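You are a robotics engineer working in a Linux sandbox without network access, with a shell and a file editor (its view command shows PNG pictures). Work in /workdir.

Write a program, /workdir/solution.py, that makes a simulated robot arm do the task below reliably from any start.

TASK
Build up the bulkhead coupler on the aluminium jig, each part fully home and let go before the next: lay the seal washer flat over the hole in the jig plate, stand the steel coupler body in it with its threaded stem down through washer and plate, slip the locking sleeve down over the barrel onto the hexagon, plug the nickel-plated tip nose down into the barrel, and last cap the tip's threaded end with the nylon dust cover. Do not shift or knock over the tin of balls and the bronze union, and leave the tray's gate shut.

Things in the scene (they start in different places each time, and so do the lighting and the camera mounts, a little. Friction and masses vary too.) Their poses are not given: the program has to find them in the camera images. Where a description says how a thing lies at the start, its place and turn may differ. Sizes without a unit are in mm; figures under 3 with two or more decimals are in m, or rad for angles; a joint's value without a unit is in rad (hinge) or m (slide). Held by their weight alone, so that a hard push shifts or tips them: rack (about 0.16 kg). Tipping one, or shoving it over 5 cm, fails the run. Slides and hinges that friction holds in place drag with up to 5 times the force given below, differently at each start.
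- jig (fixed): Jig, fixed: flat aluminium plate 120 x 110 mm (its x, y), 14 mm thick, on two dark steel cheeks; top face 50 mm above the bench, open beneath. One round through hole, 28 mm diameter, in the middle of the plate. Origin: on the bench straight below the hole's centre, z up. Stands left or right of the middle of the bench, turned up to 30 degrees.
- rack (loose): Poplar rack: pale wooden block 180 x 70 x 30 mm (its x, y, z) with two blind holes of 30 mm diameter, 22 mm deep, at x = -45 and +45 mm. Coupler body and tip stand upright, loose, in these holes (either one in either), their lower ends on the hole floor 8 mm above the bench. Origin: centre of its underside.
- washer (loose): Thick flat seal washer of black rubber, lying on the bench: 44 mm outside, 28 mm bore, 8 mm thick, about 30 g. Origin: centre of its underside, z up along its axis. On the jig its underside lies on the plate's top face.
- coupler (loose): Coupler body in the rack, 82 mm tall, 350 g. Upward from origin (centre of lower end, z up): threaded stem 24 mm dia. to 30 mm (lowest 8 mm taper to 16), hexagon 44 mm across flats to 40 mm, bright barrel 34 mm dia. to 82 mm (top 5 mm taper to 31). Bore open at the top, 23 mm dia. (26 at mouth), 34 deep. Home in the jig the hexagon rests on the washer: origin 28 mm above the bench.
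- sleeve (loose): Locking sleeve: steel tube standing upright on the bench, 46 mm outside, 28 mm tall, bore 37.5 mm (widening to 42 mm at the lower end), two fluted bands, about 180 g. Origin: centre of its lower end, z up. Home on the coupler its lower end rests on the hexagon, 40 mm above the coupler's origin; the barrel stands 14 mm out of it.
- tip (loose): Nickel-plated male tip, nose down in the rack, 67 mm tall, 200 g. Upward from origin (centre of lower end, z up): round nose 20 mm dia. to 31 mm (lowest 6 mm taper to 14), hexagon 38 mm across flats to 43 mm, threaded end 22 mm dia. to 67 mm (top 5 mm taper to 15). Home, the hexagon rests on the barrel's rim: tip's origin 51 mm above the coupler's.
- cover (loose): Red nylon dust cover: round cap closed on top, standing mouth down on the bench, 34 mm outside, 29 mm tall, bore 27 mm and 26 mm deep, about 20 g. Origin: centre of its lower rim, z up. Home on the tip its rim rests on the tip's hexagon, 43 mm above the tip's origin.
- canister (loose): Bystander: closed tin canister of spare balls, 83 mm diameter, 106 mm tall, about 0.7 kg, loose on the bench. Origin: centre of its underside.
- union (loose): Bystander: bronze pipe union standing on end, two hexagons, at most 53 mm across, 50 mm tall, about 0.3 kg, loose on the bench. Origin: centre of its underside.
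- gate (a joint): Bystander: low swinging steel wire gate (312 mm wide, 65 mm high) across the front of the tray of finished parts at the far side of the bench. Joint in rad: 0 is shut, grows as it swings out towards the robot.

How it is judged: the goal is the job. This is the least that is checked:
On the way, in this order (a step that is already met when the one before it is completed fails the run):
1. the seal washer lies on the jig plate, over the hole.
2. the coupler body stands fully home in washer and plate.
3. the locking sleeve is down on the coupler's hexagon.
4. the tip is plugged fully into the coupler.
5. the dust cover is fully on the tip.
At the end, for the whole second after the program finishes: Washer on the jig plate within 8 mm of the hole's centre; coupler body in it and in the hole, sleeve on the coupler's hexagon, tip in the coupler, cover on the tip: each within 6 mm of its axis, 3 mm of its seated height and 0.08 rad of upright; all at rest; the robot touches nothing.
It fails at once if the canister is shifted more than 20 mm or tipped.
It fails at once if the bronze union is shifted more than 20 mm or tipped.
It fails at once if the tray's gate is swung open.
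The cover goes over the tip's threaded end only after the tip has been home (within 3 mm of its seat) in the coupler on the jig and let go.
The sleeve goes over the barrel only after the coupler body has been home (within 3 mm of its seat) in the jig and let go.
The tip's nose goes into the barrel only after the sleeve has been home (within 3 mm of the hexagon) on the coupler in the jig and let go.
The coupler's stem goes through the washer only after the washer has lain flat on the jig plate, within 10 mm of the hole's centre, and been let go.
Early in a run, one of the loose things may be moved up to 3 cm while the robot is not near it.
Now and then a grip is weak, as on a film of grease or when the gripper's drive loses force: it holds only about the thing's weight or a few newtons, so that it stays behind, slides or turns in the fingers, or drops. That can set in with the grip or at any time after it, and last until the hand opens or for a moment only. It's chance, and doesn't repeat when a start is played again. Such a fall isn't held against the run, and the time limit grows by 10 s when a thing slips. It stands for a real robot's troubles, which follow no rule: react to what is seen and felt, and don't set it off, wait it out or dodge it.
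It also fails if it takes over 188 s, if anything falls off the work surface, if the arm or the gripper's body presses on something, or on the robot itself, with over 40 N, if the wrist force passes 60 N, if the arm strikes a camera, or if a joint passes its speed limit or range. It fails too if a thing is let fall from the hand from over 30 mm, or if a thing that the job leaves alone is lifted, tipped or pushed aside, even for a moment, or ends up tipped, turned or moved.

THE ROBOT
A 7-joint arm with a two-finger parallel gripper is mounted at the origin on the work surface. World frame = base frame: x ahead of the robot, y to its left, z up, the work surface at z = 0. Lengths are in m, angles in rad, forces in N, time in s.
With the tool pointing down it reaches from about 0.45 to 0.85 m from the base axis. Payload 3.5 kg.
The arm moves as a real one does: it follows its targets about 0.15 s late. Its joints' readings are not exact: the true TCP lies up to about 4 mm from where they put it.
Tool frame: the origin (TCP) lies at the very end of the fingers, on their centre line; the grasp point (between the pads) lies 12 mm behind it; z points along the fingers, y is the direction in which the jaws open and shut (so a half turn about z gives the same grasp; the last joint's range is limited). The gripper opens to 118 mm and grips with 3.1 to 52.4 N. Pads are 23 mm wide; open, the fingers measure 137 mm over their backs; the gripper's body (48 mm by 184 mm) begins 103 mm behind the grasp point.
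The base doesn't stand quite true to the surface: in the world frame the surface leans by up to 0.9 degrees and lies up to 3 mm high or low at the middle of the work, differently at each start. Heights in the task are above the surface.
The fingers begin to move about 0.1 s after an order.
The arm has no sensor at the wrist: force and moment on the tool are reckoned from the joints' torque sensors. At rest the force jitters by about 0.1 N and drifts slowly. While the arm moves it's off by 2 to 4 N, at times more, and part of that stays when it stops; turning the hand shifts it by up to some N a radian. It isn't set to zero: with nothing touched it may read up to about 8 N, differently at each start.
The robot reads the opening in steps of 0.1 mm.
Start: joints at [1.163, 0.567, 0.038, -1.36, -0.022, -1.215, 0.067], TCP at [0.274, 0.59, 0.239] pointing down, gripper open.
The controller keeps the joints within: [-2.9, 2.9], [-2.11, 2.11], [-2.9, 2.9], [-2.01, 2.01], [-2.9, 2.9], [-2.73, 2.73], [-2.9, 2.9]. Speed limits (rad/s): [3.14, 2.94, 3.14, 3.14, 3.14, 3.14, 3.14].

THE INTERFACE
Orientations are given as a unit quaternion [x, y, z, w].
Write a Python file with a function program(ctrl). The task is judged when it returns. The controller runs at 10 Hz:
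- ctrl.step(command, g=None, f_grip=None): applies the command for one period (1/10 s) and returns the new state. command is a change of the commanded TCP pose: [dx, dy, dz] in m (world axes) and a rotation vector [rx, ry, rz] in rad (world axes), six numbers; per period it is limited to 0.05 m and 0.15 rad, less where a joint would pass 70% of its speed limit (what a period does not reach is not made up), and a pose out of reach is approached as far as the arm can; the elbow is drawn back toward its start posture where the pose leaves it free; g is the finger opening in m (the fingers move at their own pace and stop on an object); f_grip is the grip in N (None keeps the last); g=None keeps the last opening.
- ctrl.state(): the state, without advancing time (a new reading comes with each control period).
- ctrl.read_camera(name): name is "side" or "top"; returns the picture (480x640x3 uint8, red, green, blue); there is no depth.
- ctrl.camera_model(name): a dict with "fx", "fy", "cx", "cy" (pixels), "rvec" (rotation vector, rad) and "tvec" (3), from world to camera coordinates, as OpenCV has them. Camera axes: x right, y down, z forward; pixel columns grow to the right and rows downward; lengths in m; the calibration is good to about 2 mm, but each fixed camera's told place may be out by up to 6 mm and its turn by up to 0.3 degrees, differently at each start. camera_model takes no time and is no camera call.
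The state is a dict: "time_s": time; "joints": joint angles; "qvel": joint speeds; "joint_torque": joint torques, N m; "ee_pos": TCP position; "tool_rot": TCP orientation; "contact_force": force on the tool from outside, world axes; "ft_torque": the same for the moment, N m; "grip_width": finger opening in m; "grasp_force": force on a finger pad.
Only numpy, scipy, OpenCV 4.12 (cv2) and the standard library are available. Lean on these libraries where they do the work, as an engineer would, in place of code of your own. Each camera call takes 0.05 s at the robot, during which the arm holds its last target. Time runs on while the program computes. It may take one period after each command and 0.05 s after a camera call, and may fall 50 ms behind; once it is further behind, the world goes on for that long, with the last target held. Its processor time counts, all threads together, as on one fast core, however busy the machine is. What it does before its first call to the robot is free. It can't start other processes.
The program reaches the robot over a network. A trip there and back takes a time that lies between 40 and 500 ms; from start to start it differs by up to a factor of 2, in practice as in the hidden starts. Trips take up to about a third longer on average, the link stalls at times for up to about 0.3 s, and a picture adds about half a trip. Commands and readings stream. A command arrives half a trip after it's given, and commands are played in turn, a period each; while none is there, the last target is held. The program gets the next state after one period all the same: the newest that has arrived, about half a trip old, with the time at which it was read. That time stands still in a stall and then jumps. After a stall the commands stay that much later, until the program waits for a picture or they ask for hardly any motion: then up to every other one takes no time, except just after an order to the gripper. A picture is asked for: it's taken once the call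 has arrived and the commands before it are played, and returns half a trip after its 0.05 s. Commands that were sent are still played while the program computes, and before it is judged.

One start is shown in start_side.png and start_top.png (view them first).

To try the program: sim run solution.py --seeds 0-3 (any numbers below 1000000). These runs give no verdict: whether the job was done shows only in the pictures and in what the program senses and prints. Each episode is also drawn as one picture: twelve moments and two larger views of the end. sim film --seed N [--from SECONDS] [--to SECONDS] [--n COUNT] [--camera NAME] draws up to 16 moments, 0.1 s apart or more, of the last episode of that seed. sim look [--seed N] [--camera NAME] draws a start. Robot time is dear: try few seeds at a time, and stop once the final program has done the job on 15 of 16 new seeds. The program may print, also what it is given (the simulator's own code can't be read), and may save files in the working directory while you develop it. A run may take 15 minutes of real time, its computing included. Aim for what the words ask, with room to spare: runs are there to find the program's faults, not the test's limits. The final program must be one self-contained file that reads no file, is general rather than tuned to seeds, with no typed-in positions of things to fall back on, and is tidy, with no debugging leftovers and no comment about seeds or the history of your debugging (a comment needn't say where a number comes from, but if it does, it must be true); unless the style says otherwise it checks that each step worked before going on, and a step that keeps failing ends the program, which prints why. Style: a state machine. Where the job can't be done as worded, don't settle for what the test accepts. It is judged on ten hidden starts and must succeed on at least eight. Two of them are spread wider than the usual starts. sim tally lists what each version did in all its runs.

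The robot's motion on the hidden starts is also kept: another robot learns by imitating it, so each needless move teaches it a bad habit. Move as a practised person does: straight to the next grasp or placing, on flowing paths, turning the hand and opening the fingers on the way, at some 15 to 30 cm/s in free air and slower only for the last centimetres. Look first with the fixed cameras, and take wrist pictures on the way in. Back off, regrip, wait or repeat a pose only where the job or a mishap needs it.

View /workdir/start_side.png

View /workdir/start_top.png

```bash
cd /workdir; ls -la; sim --help; sim run --help; sim look --help; sim film --help; nproc; python3 -V; python3 -c "import scipy,numpy,cv2;print(scipy.__version__,numpy.__version__,cv2.__version__)"
```

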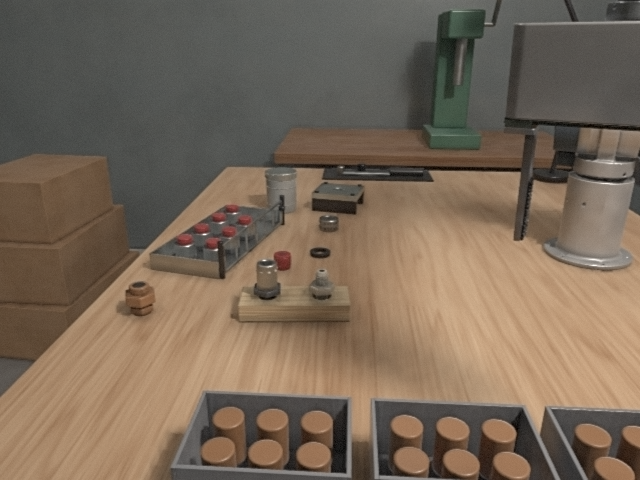

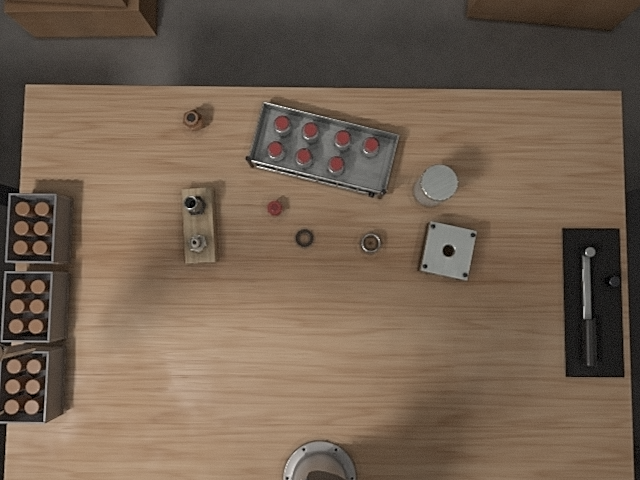

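```text
total 824
drwxr-xr-x  3 agent agent   4096 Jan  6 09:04 .
drwxr-xr-x 23 root  root    4096 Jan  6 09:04 ..
drwxr-xr-x  2 agent agent   4096 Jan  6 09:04 pics
-rw-r--r--  1 agent agent 399905 Jan  1  1970 start_side.png
-rw-r--r--  1 agent agent 427993 Jan  1  1970 start_top.png
usage: sim [-h] {run,look,film,tally} ...

positional arguments:
  {run,look,film,tally}

options:
  -h, --help            show this help message and exit
usage: sim run [-h] [--seeds SEEDS] [--film] program

positional arguments:
  program

options:
  -h, --help     show this help message and exit
  --seeds SEEDS
  --film
usage: sim look [-h] [--seed SEED] [--camera CAMERA]

options:
  -h, --help       show this help message and exit
  --seed SEED
  --camera CAMERA
usage: sim film [-h] [--seed SEED] [--from START] [--to STOP] [--n N]
                [--camera CAMERA]

options:
  -h, --help       show this help message and exit
  --seed SEED
  --from START
  --to STOP
  --n N
  --camera CAMERA
4
Python 3.13.15
1.16.1 2.3.5 4.12.0
```

```bash
cd /workdir; for s in 0 1 2 3 4 5; do sim look --seed $s; done; ls -la pics; sim tally
```

```text
picture: /workdir/pics/look_1.png
picture: /workdir/pics/look_2.png
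picture: /workdir/pics/look_3.png
picture: /workdir/pics/look_4.png
picture: /workdir/pics/look_5.png
picture: /workdir/pics/look_6.png
total 2352
drwxr-xr-x 2 agent agent   4096 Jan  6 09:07 .
drwxr-xr-x 3 agent agent   4096 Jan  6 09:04 ..
-rw-r--r-- 1 agent agent 396391 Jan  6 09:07 look_1.png
-rw-r--r-- 1 agent agent 403916 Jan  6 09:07 look_2.png
-rw-r--r-- 1 agent agent 393729 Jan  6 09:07 look_3.png
-rw-r--r-- 1 agent agent 402812 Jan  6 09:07 look_4.png
-rw-r--r-- 1 agent agent 396047 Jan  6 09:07 look_5.png
-rw-r--r-- 1 agent agent 397204 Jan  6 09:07 look_6.png
no runs yet
```

```bash
cd /workdir; mkdir -p looks; for s in 0 1 2 3 4 5; do cp pics/look_$((s+1)).png looks/side_$s.png; done
for s in $(seq 0 23); do f=$(sim look --seed $s --camera top | awk '{print $2}'); cp $f looks/top_$s.png; done
for s in $(seq 6 23); do f=$(sim look --seed $s --camera side | awk '{print $2}'); cp $f looks/side_$s.png; done
python3 -c "
import cv2,numpy as np
for c in ['top','side']:
    im=[cv2.imread(f'looks/{c}_{s}.png') for s in range(12)]
    print(im[0].shape)
    cv2.imwrite(f'm_{c}.png',np.vstack([np.hstack(im[i*3:i*3+3]) for i in range(4)]))
"
```

View /workdir/m_top.png

View /workdir/m_side.png

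```text
(480, 640, 3)
(480, 640, 3)
```

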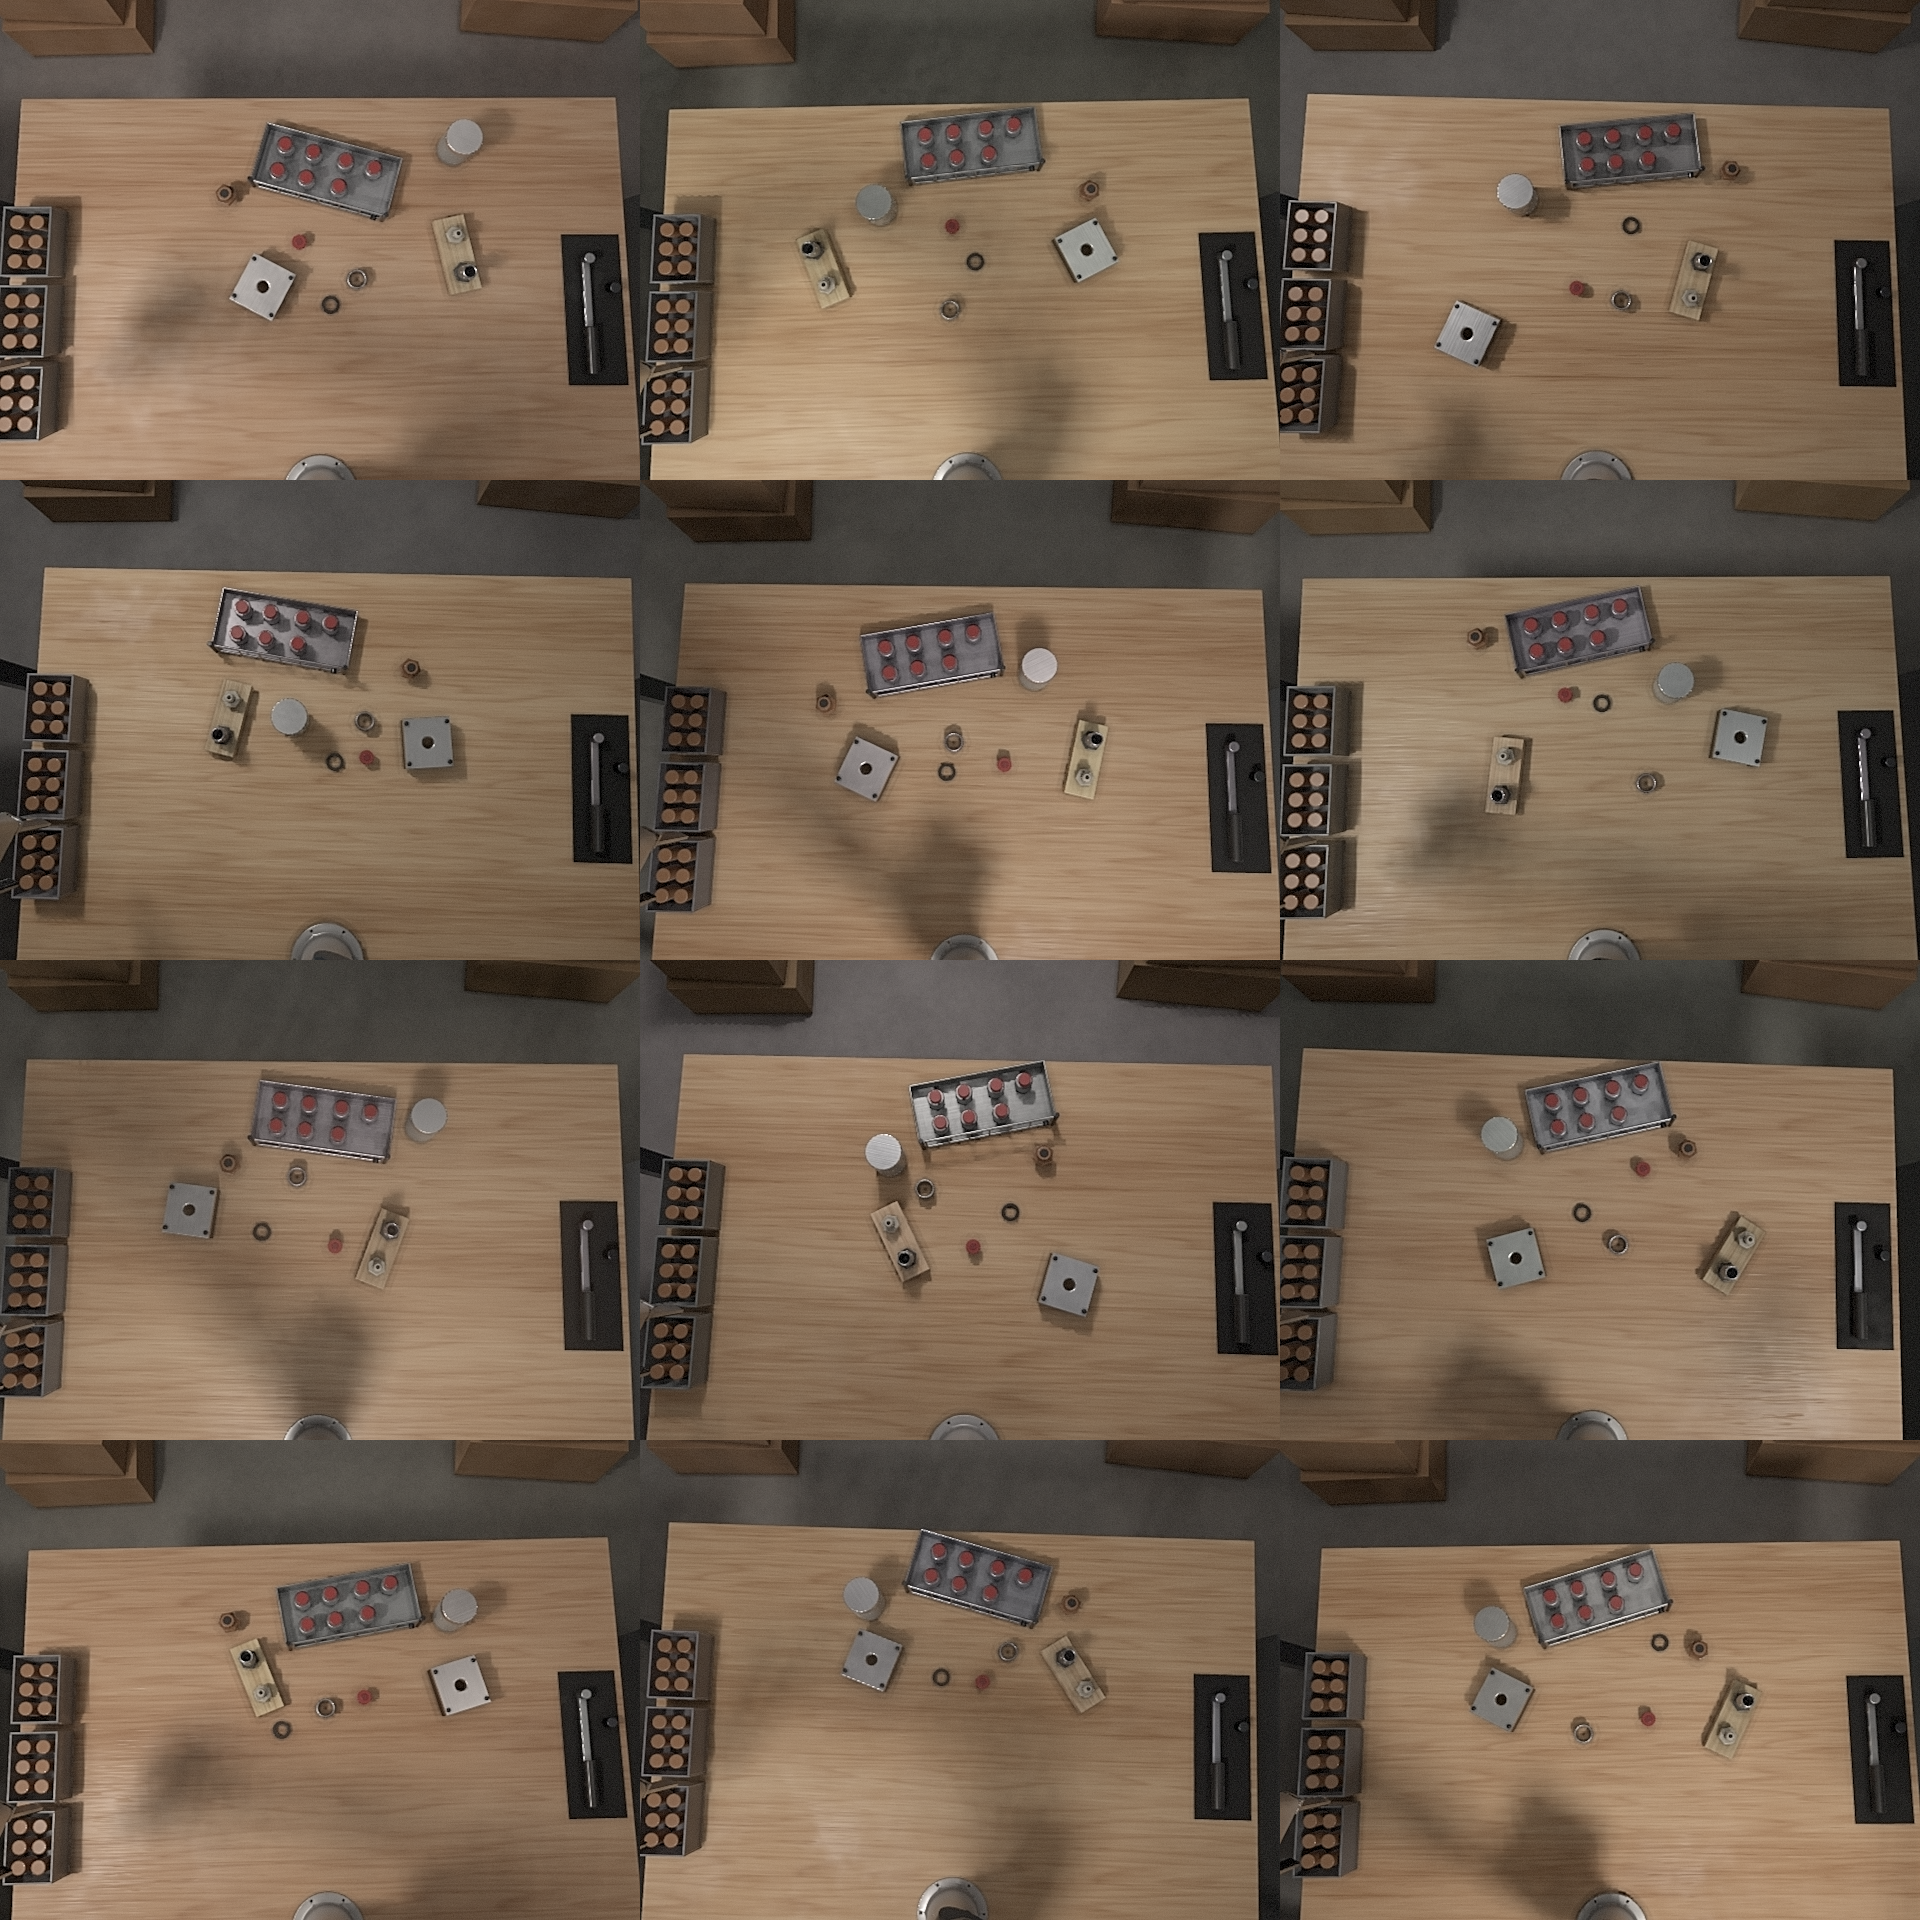

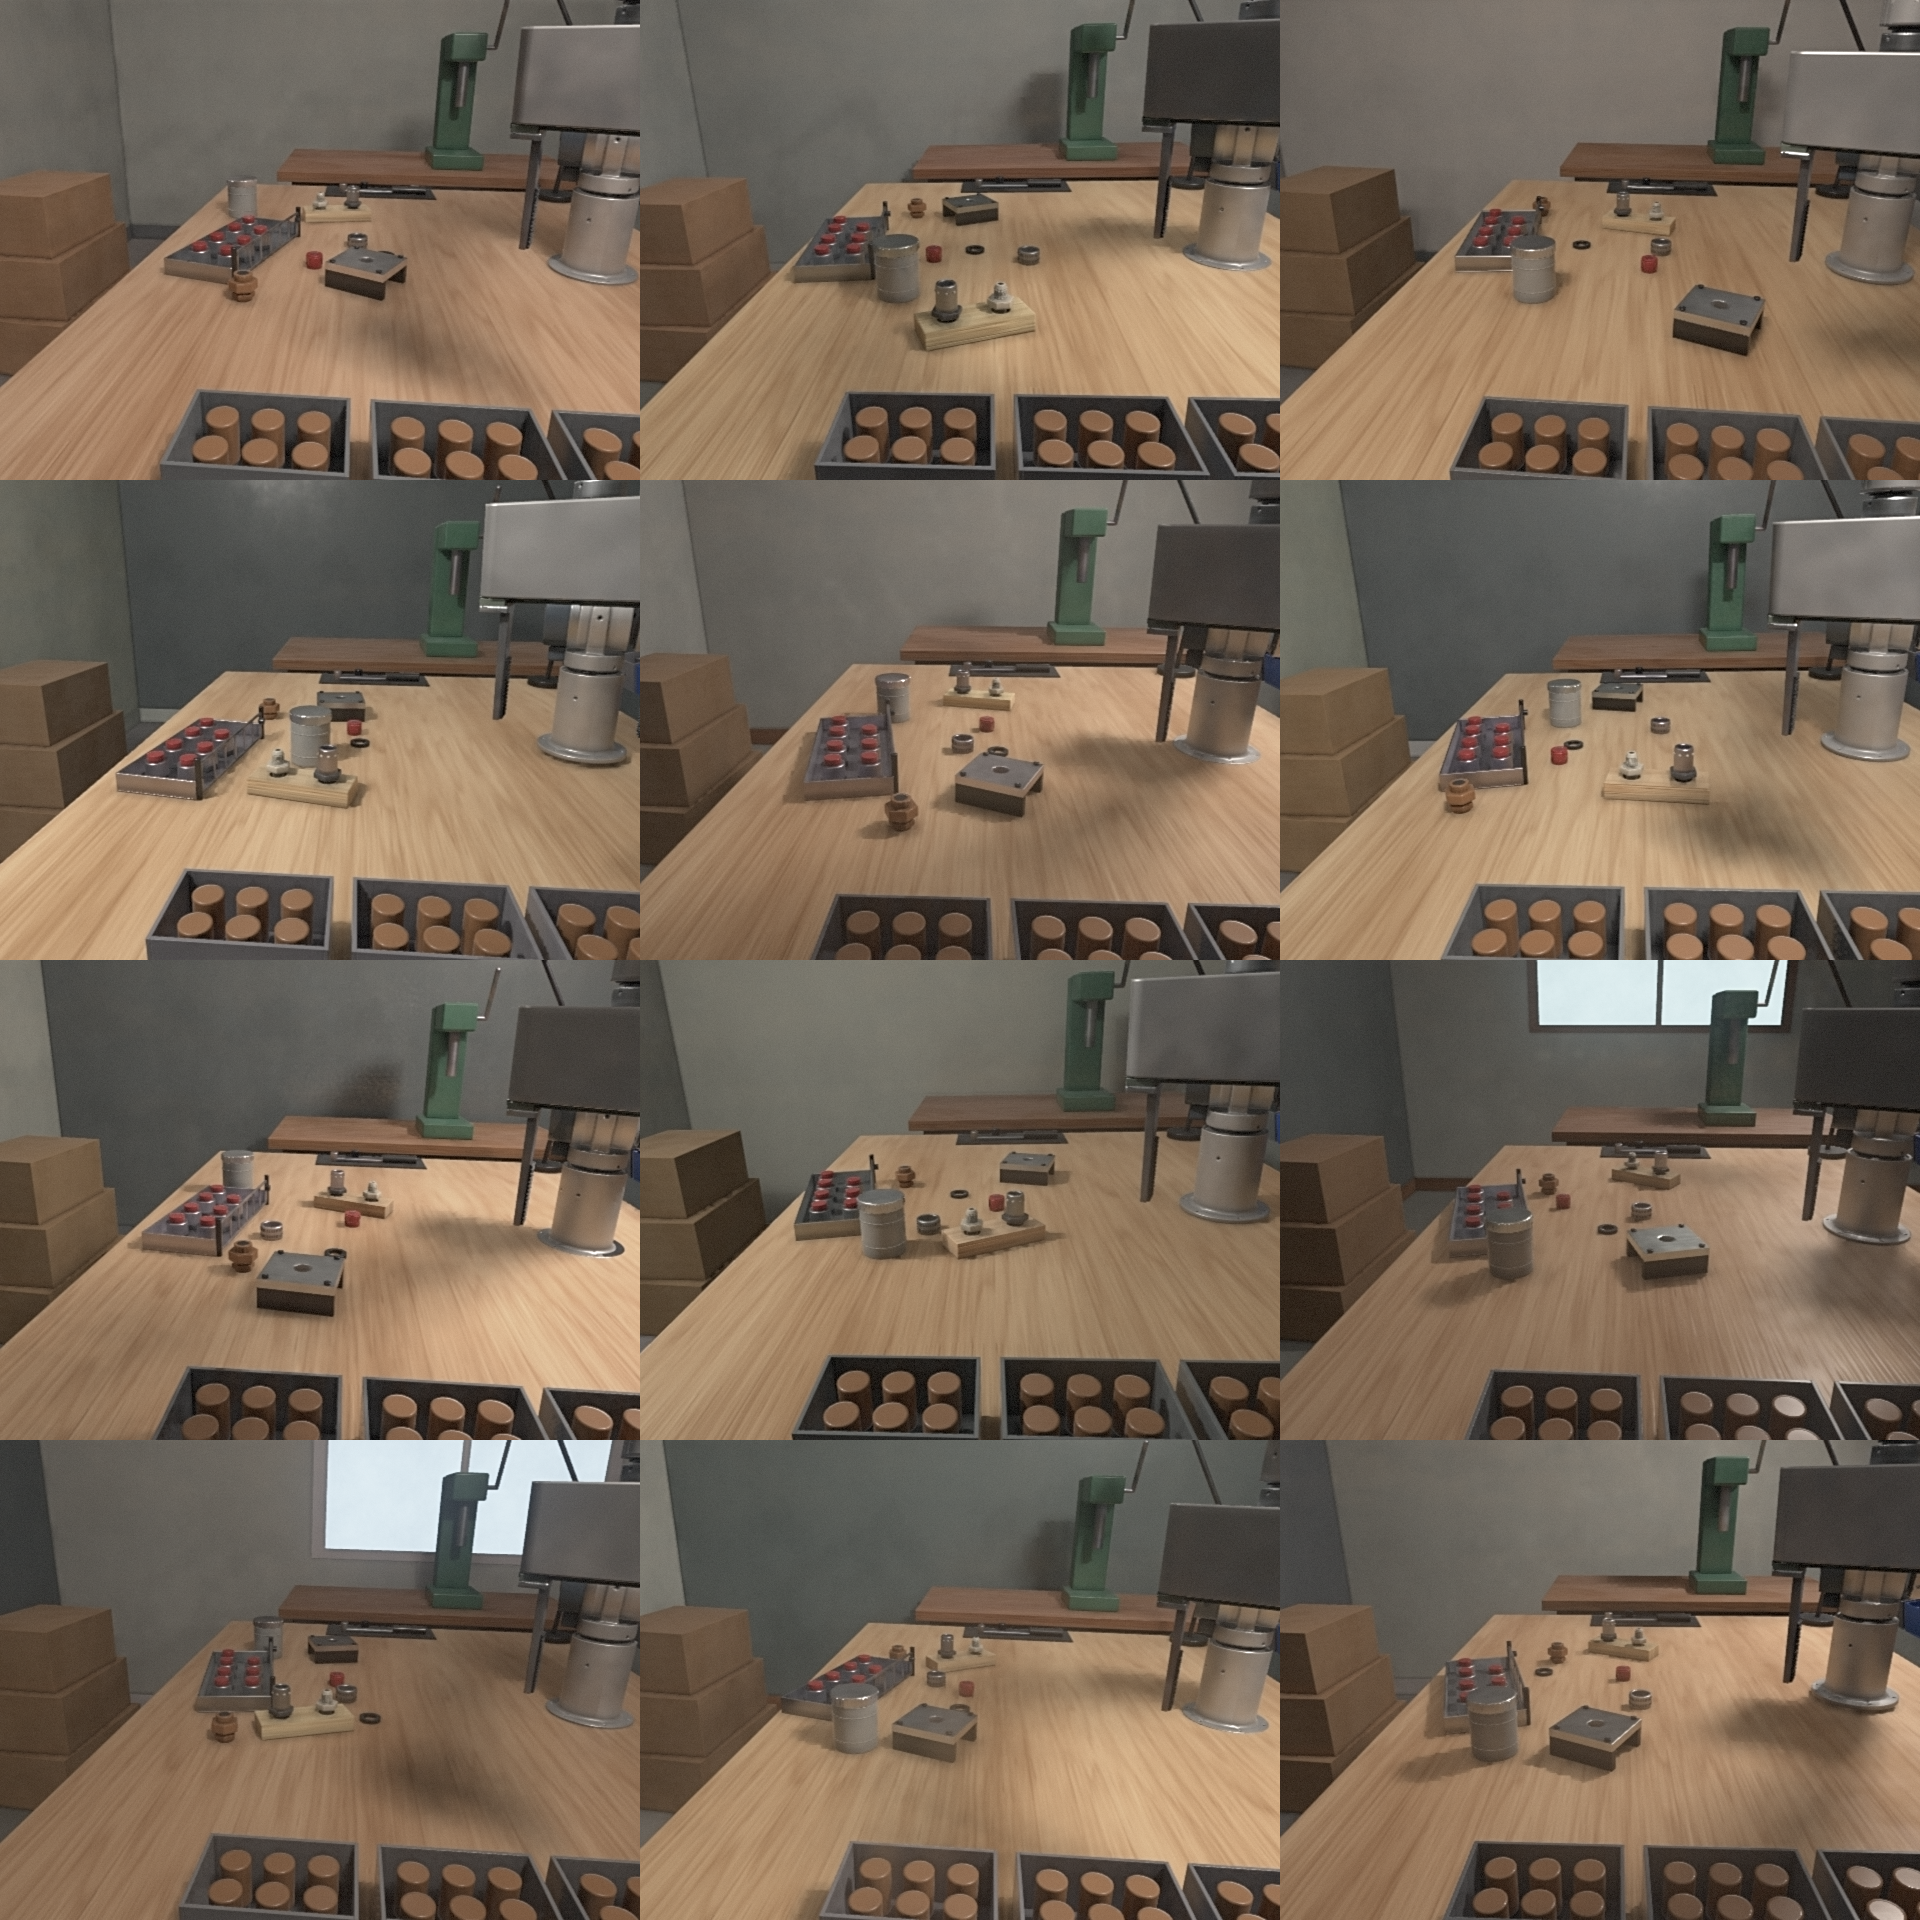

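```bash
cd /workdir; mkdir -p data; cat > probe0.py <<'E'
import numpy as np, pickle, os, time
def program(ctrl):
    d={}
    s=ctrl.state(); print(s)
    for c in ('top','side'):
        d[c]=ctrl.read_camera(c); d[c+'_m']=ctrl.camera_model(c); print(ctrl.state()['time_s'], d[c+'_m'])
    d['s']=s
    pickle.dump(d,open('/workdir/data/p0_%d.pkl'%(time.time()*1000),'wb'))
E
time sim run probe0.py --seeds 0-1; ls data
```

```text
seed 0: ran (1.73 s)
  peaks (forces smoothed over 0.04 s; joint_speed as a share of its limit): {'wrist_N': 0.11, 'joint_speed': 0.0}
  printed:
    {'time_s': 0.0, 'joints': array([ 1.16279892,  0.56744362,  0.03861825, -1.36060513, -0.02201423,
           -1.2153054 ,  0.06700744]), 'qvel': array([-0.00141737, -0.00052463, -0.00108388, -0.00070023,  0.00056207,
            0.00314035,  0.00034542]), 'joint_torque': array([  0.57606623, -57.85860504,  -1.52666204,  15.35564616,
            -0.29236312,  -0.90073746,  -0.14984619]), 'ee_pos': array([0.27363335, 0.58928954, 0.23775942]), 'tool_rot': array([ 8.42964096e-01,  5.37969402e-01, -5.77896064e-04,  3.47876945e-04]), 'contact_force': array([ 2.03992852,  2.48836398, -4.07663699]), 'ft_torque': array([ 0.29886656, -0.50030989, -0.15713027]), 'grasp_force': 0.0, 'grip_width': 0.11787500000000001}
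    0.1583 {'fx': 483.3816646656264, 'fy': 483.3816646656264, 'cx': 325.03570633431184, 'cy': 242.8008902551512, 'rvec': array([ 2.15726511, -2.17387275,  0.10549325]), 'tvec': array([-0.00846307,  0.58281117,  1.12320937])}
    0.375 {'fx': 527.6649280773498, 'fy': 527.6649280773498, 'cx': 315.12703421751684, 'cy': 238.39662548371066, 'rvec': array([ 0.11427449, -2.52369299,  1.81693647]), 'tvec': array([0.58065324, 0.06505066, 1.11150505])}
seed 1: ran (1.65 s)
  peaks (forces smoothed over 0.04 s; joint_speed as a share of its limit): {'wrist_N': 0.02, 'joint_speed': 0.0}
  printed:
    {'time_s': 0.0, 'joints': array([ 1.16281642,  0.56744289,  0.03861584, -1.36061368, -0.02201012,
           -1.21529807,  0.06699786]), 'qvel': array([-0.00122764, -0.00016606,  0.001525  ,  0.00092176,  0.00083552,
            0.00124928,  0.00060234]), 'joint_torque': array([  0.60341921, -39.58161125,  -0.85873623,  13.26010725,
            -0.59925573,   0.59883646,  -0.17967567]), 'ee_pos': array([0.27362233, 0.58929259, 0.23775668]), 'tool_rot': array([ 8.42957697e-01,  5.37979429e-01, -5.78883098e-04,  3.46993342e-04]), 'contact_force': array([-0.02517177, -3.39349637, -1.07877077]), 'ft_torque': array([-0.15271139,  0.05246163, -0.18196299]), 'grasp_force': 0.0, 'grip_width': 0.11787500000000001}
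    0.1333 {'fx': 483.3816646656264, 'fy': 483.3816646656264, 'cx': 325.03570633431184, 'cy': 242.8008902551512, 'rvec': array([ 2.14735646, -2.19118081,  0.10820714]), 'tvec': array([0.01364042, 0.57858123, 1.14472128])}
    0.2917 {'fx': 527.6649280773498, 'fy': 527.6649280773498, 'cx': 315.12703421751684, 'cy': 238.39662548371066, 'rvec': array([ 0.06681032, -2.5168905 ,  1.80848947]), 'tvec': array([0.57897245, 0.04241579, 1.13379225])}
2 run
p0_1799226562145.pkl
p0_1799226562175.pkl

real	0m3.263s
user	0m0.021s
sys	0m0.020s
```

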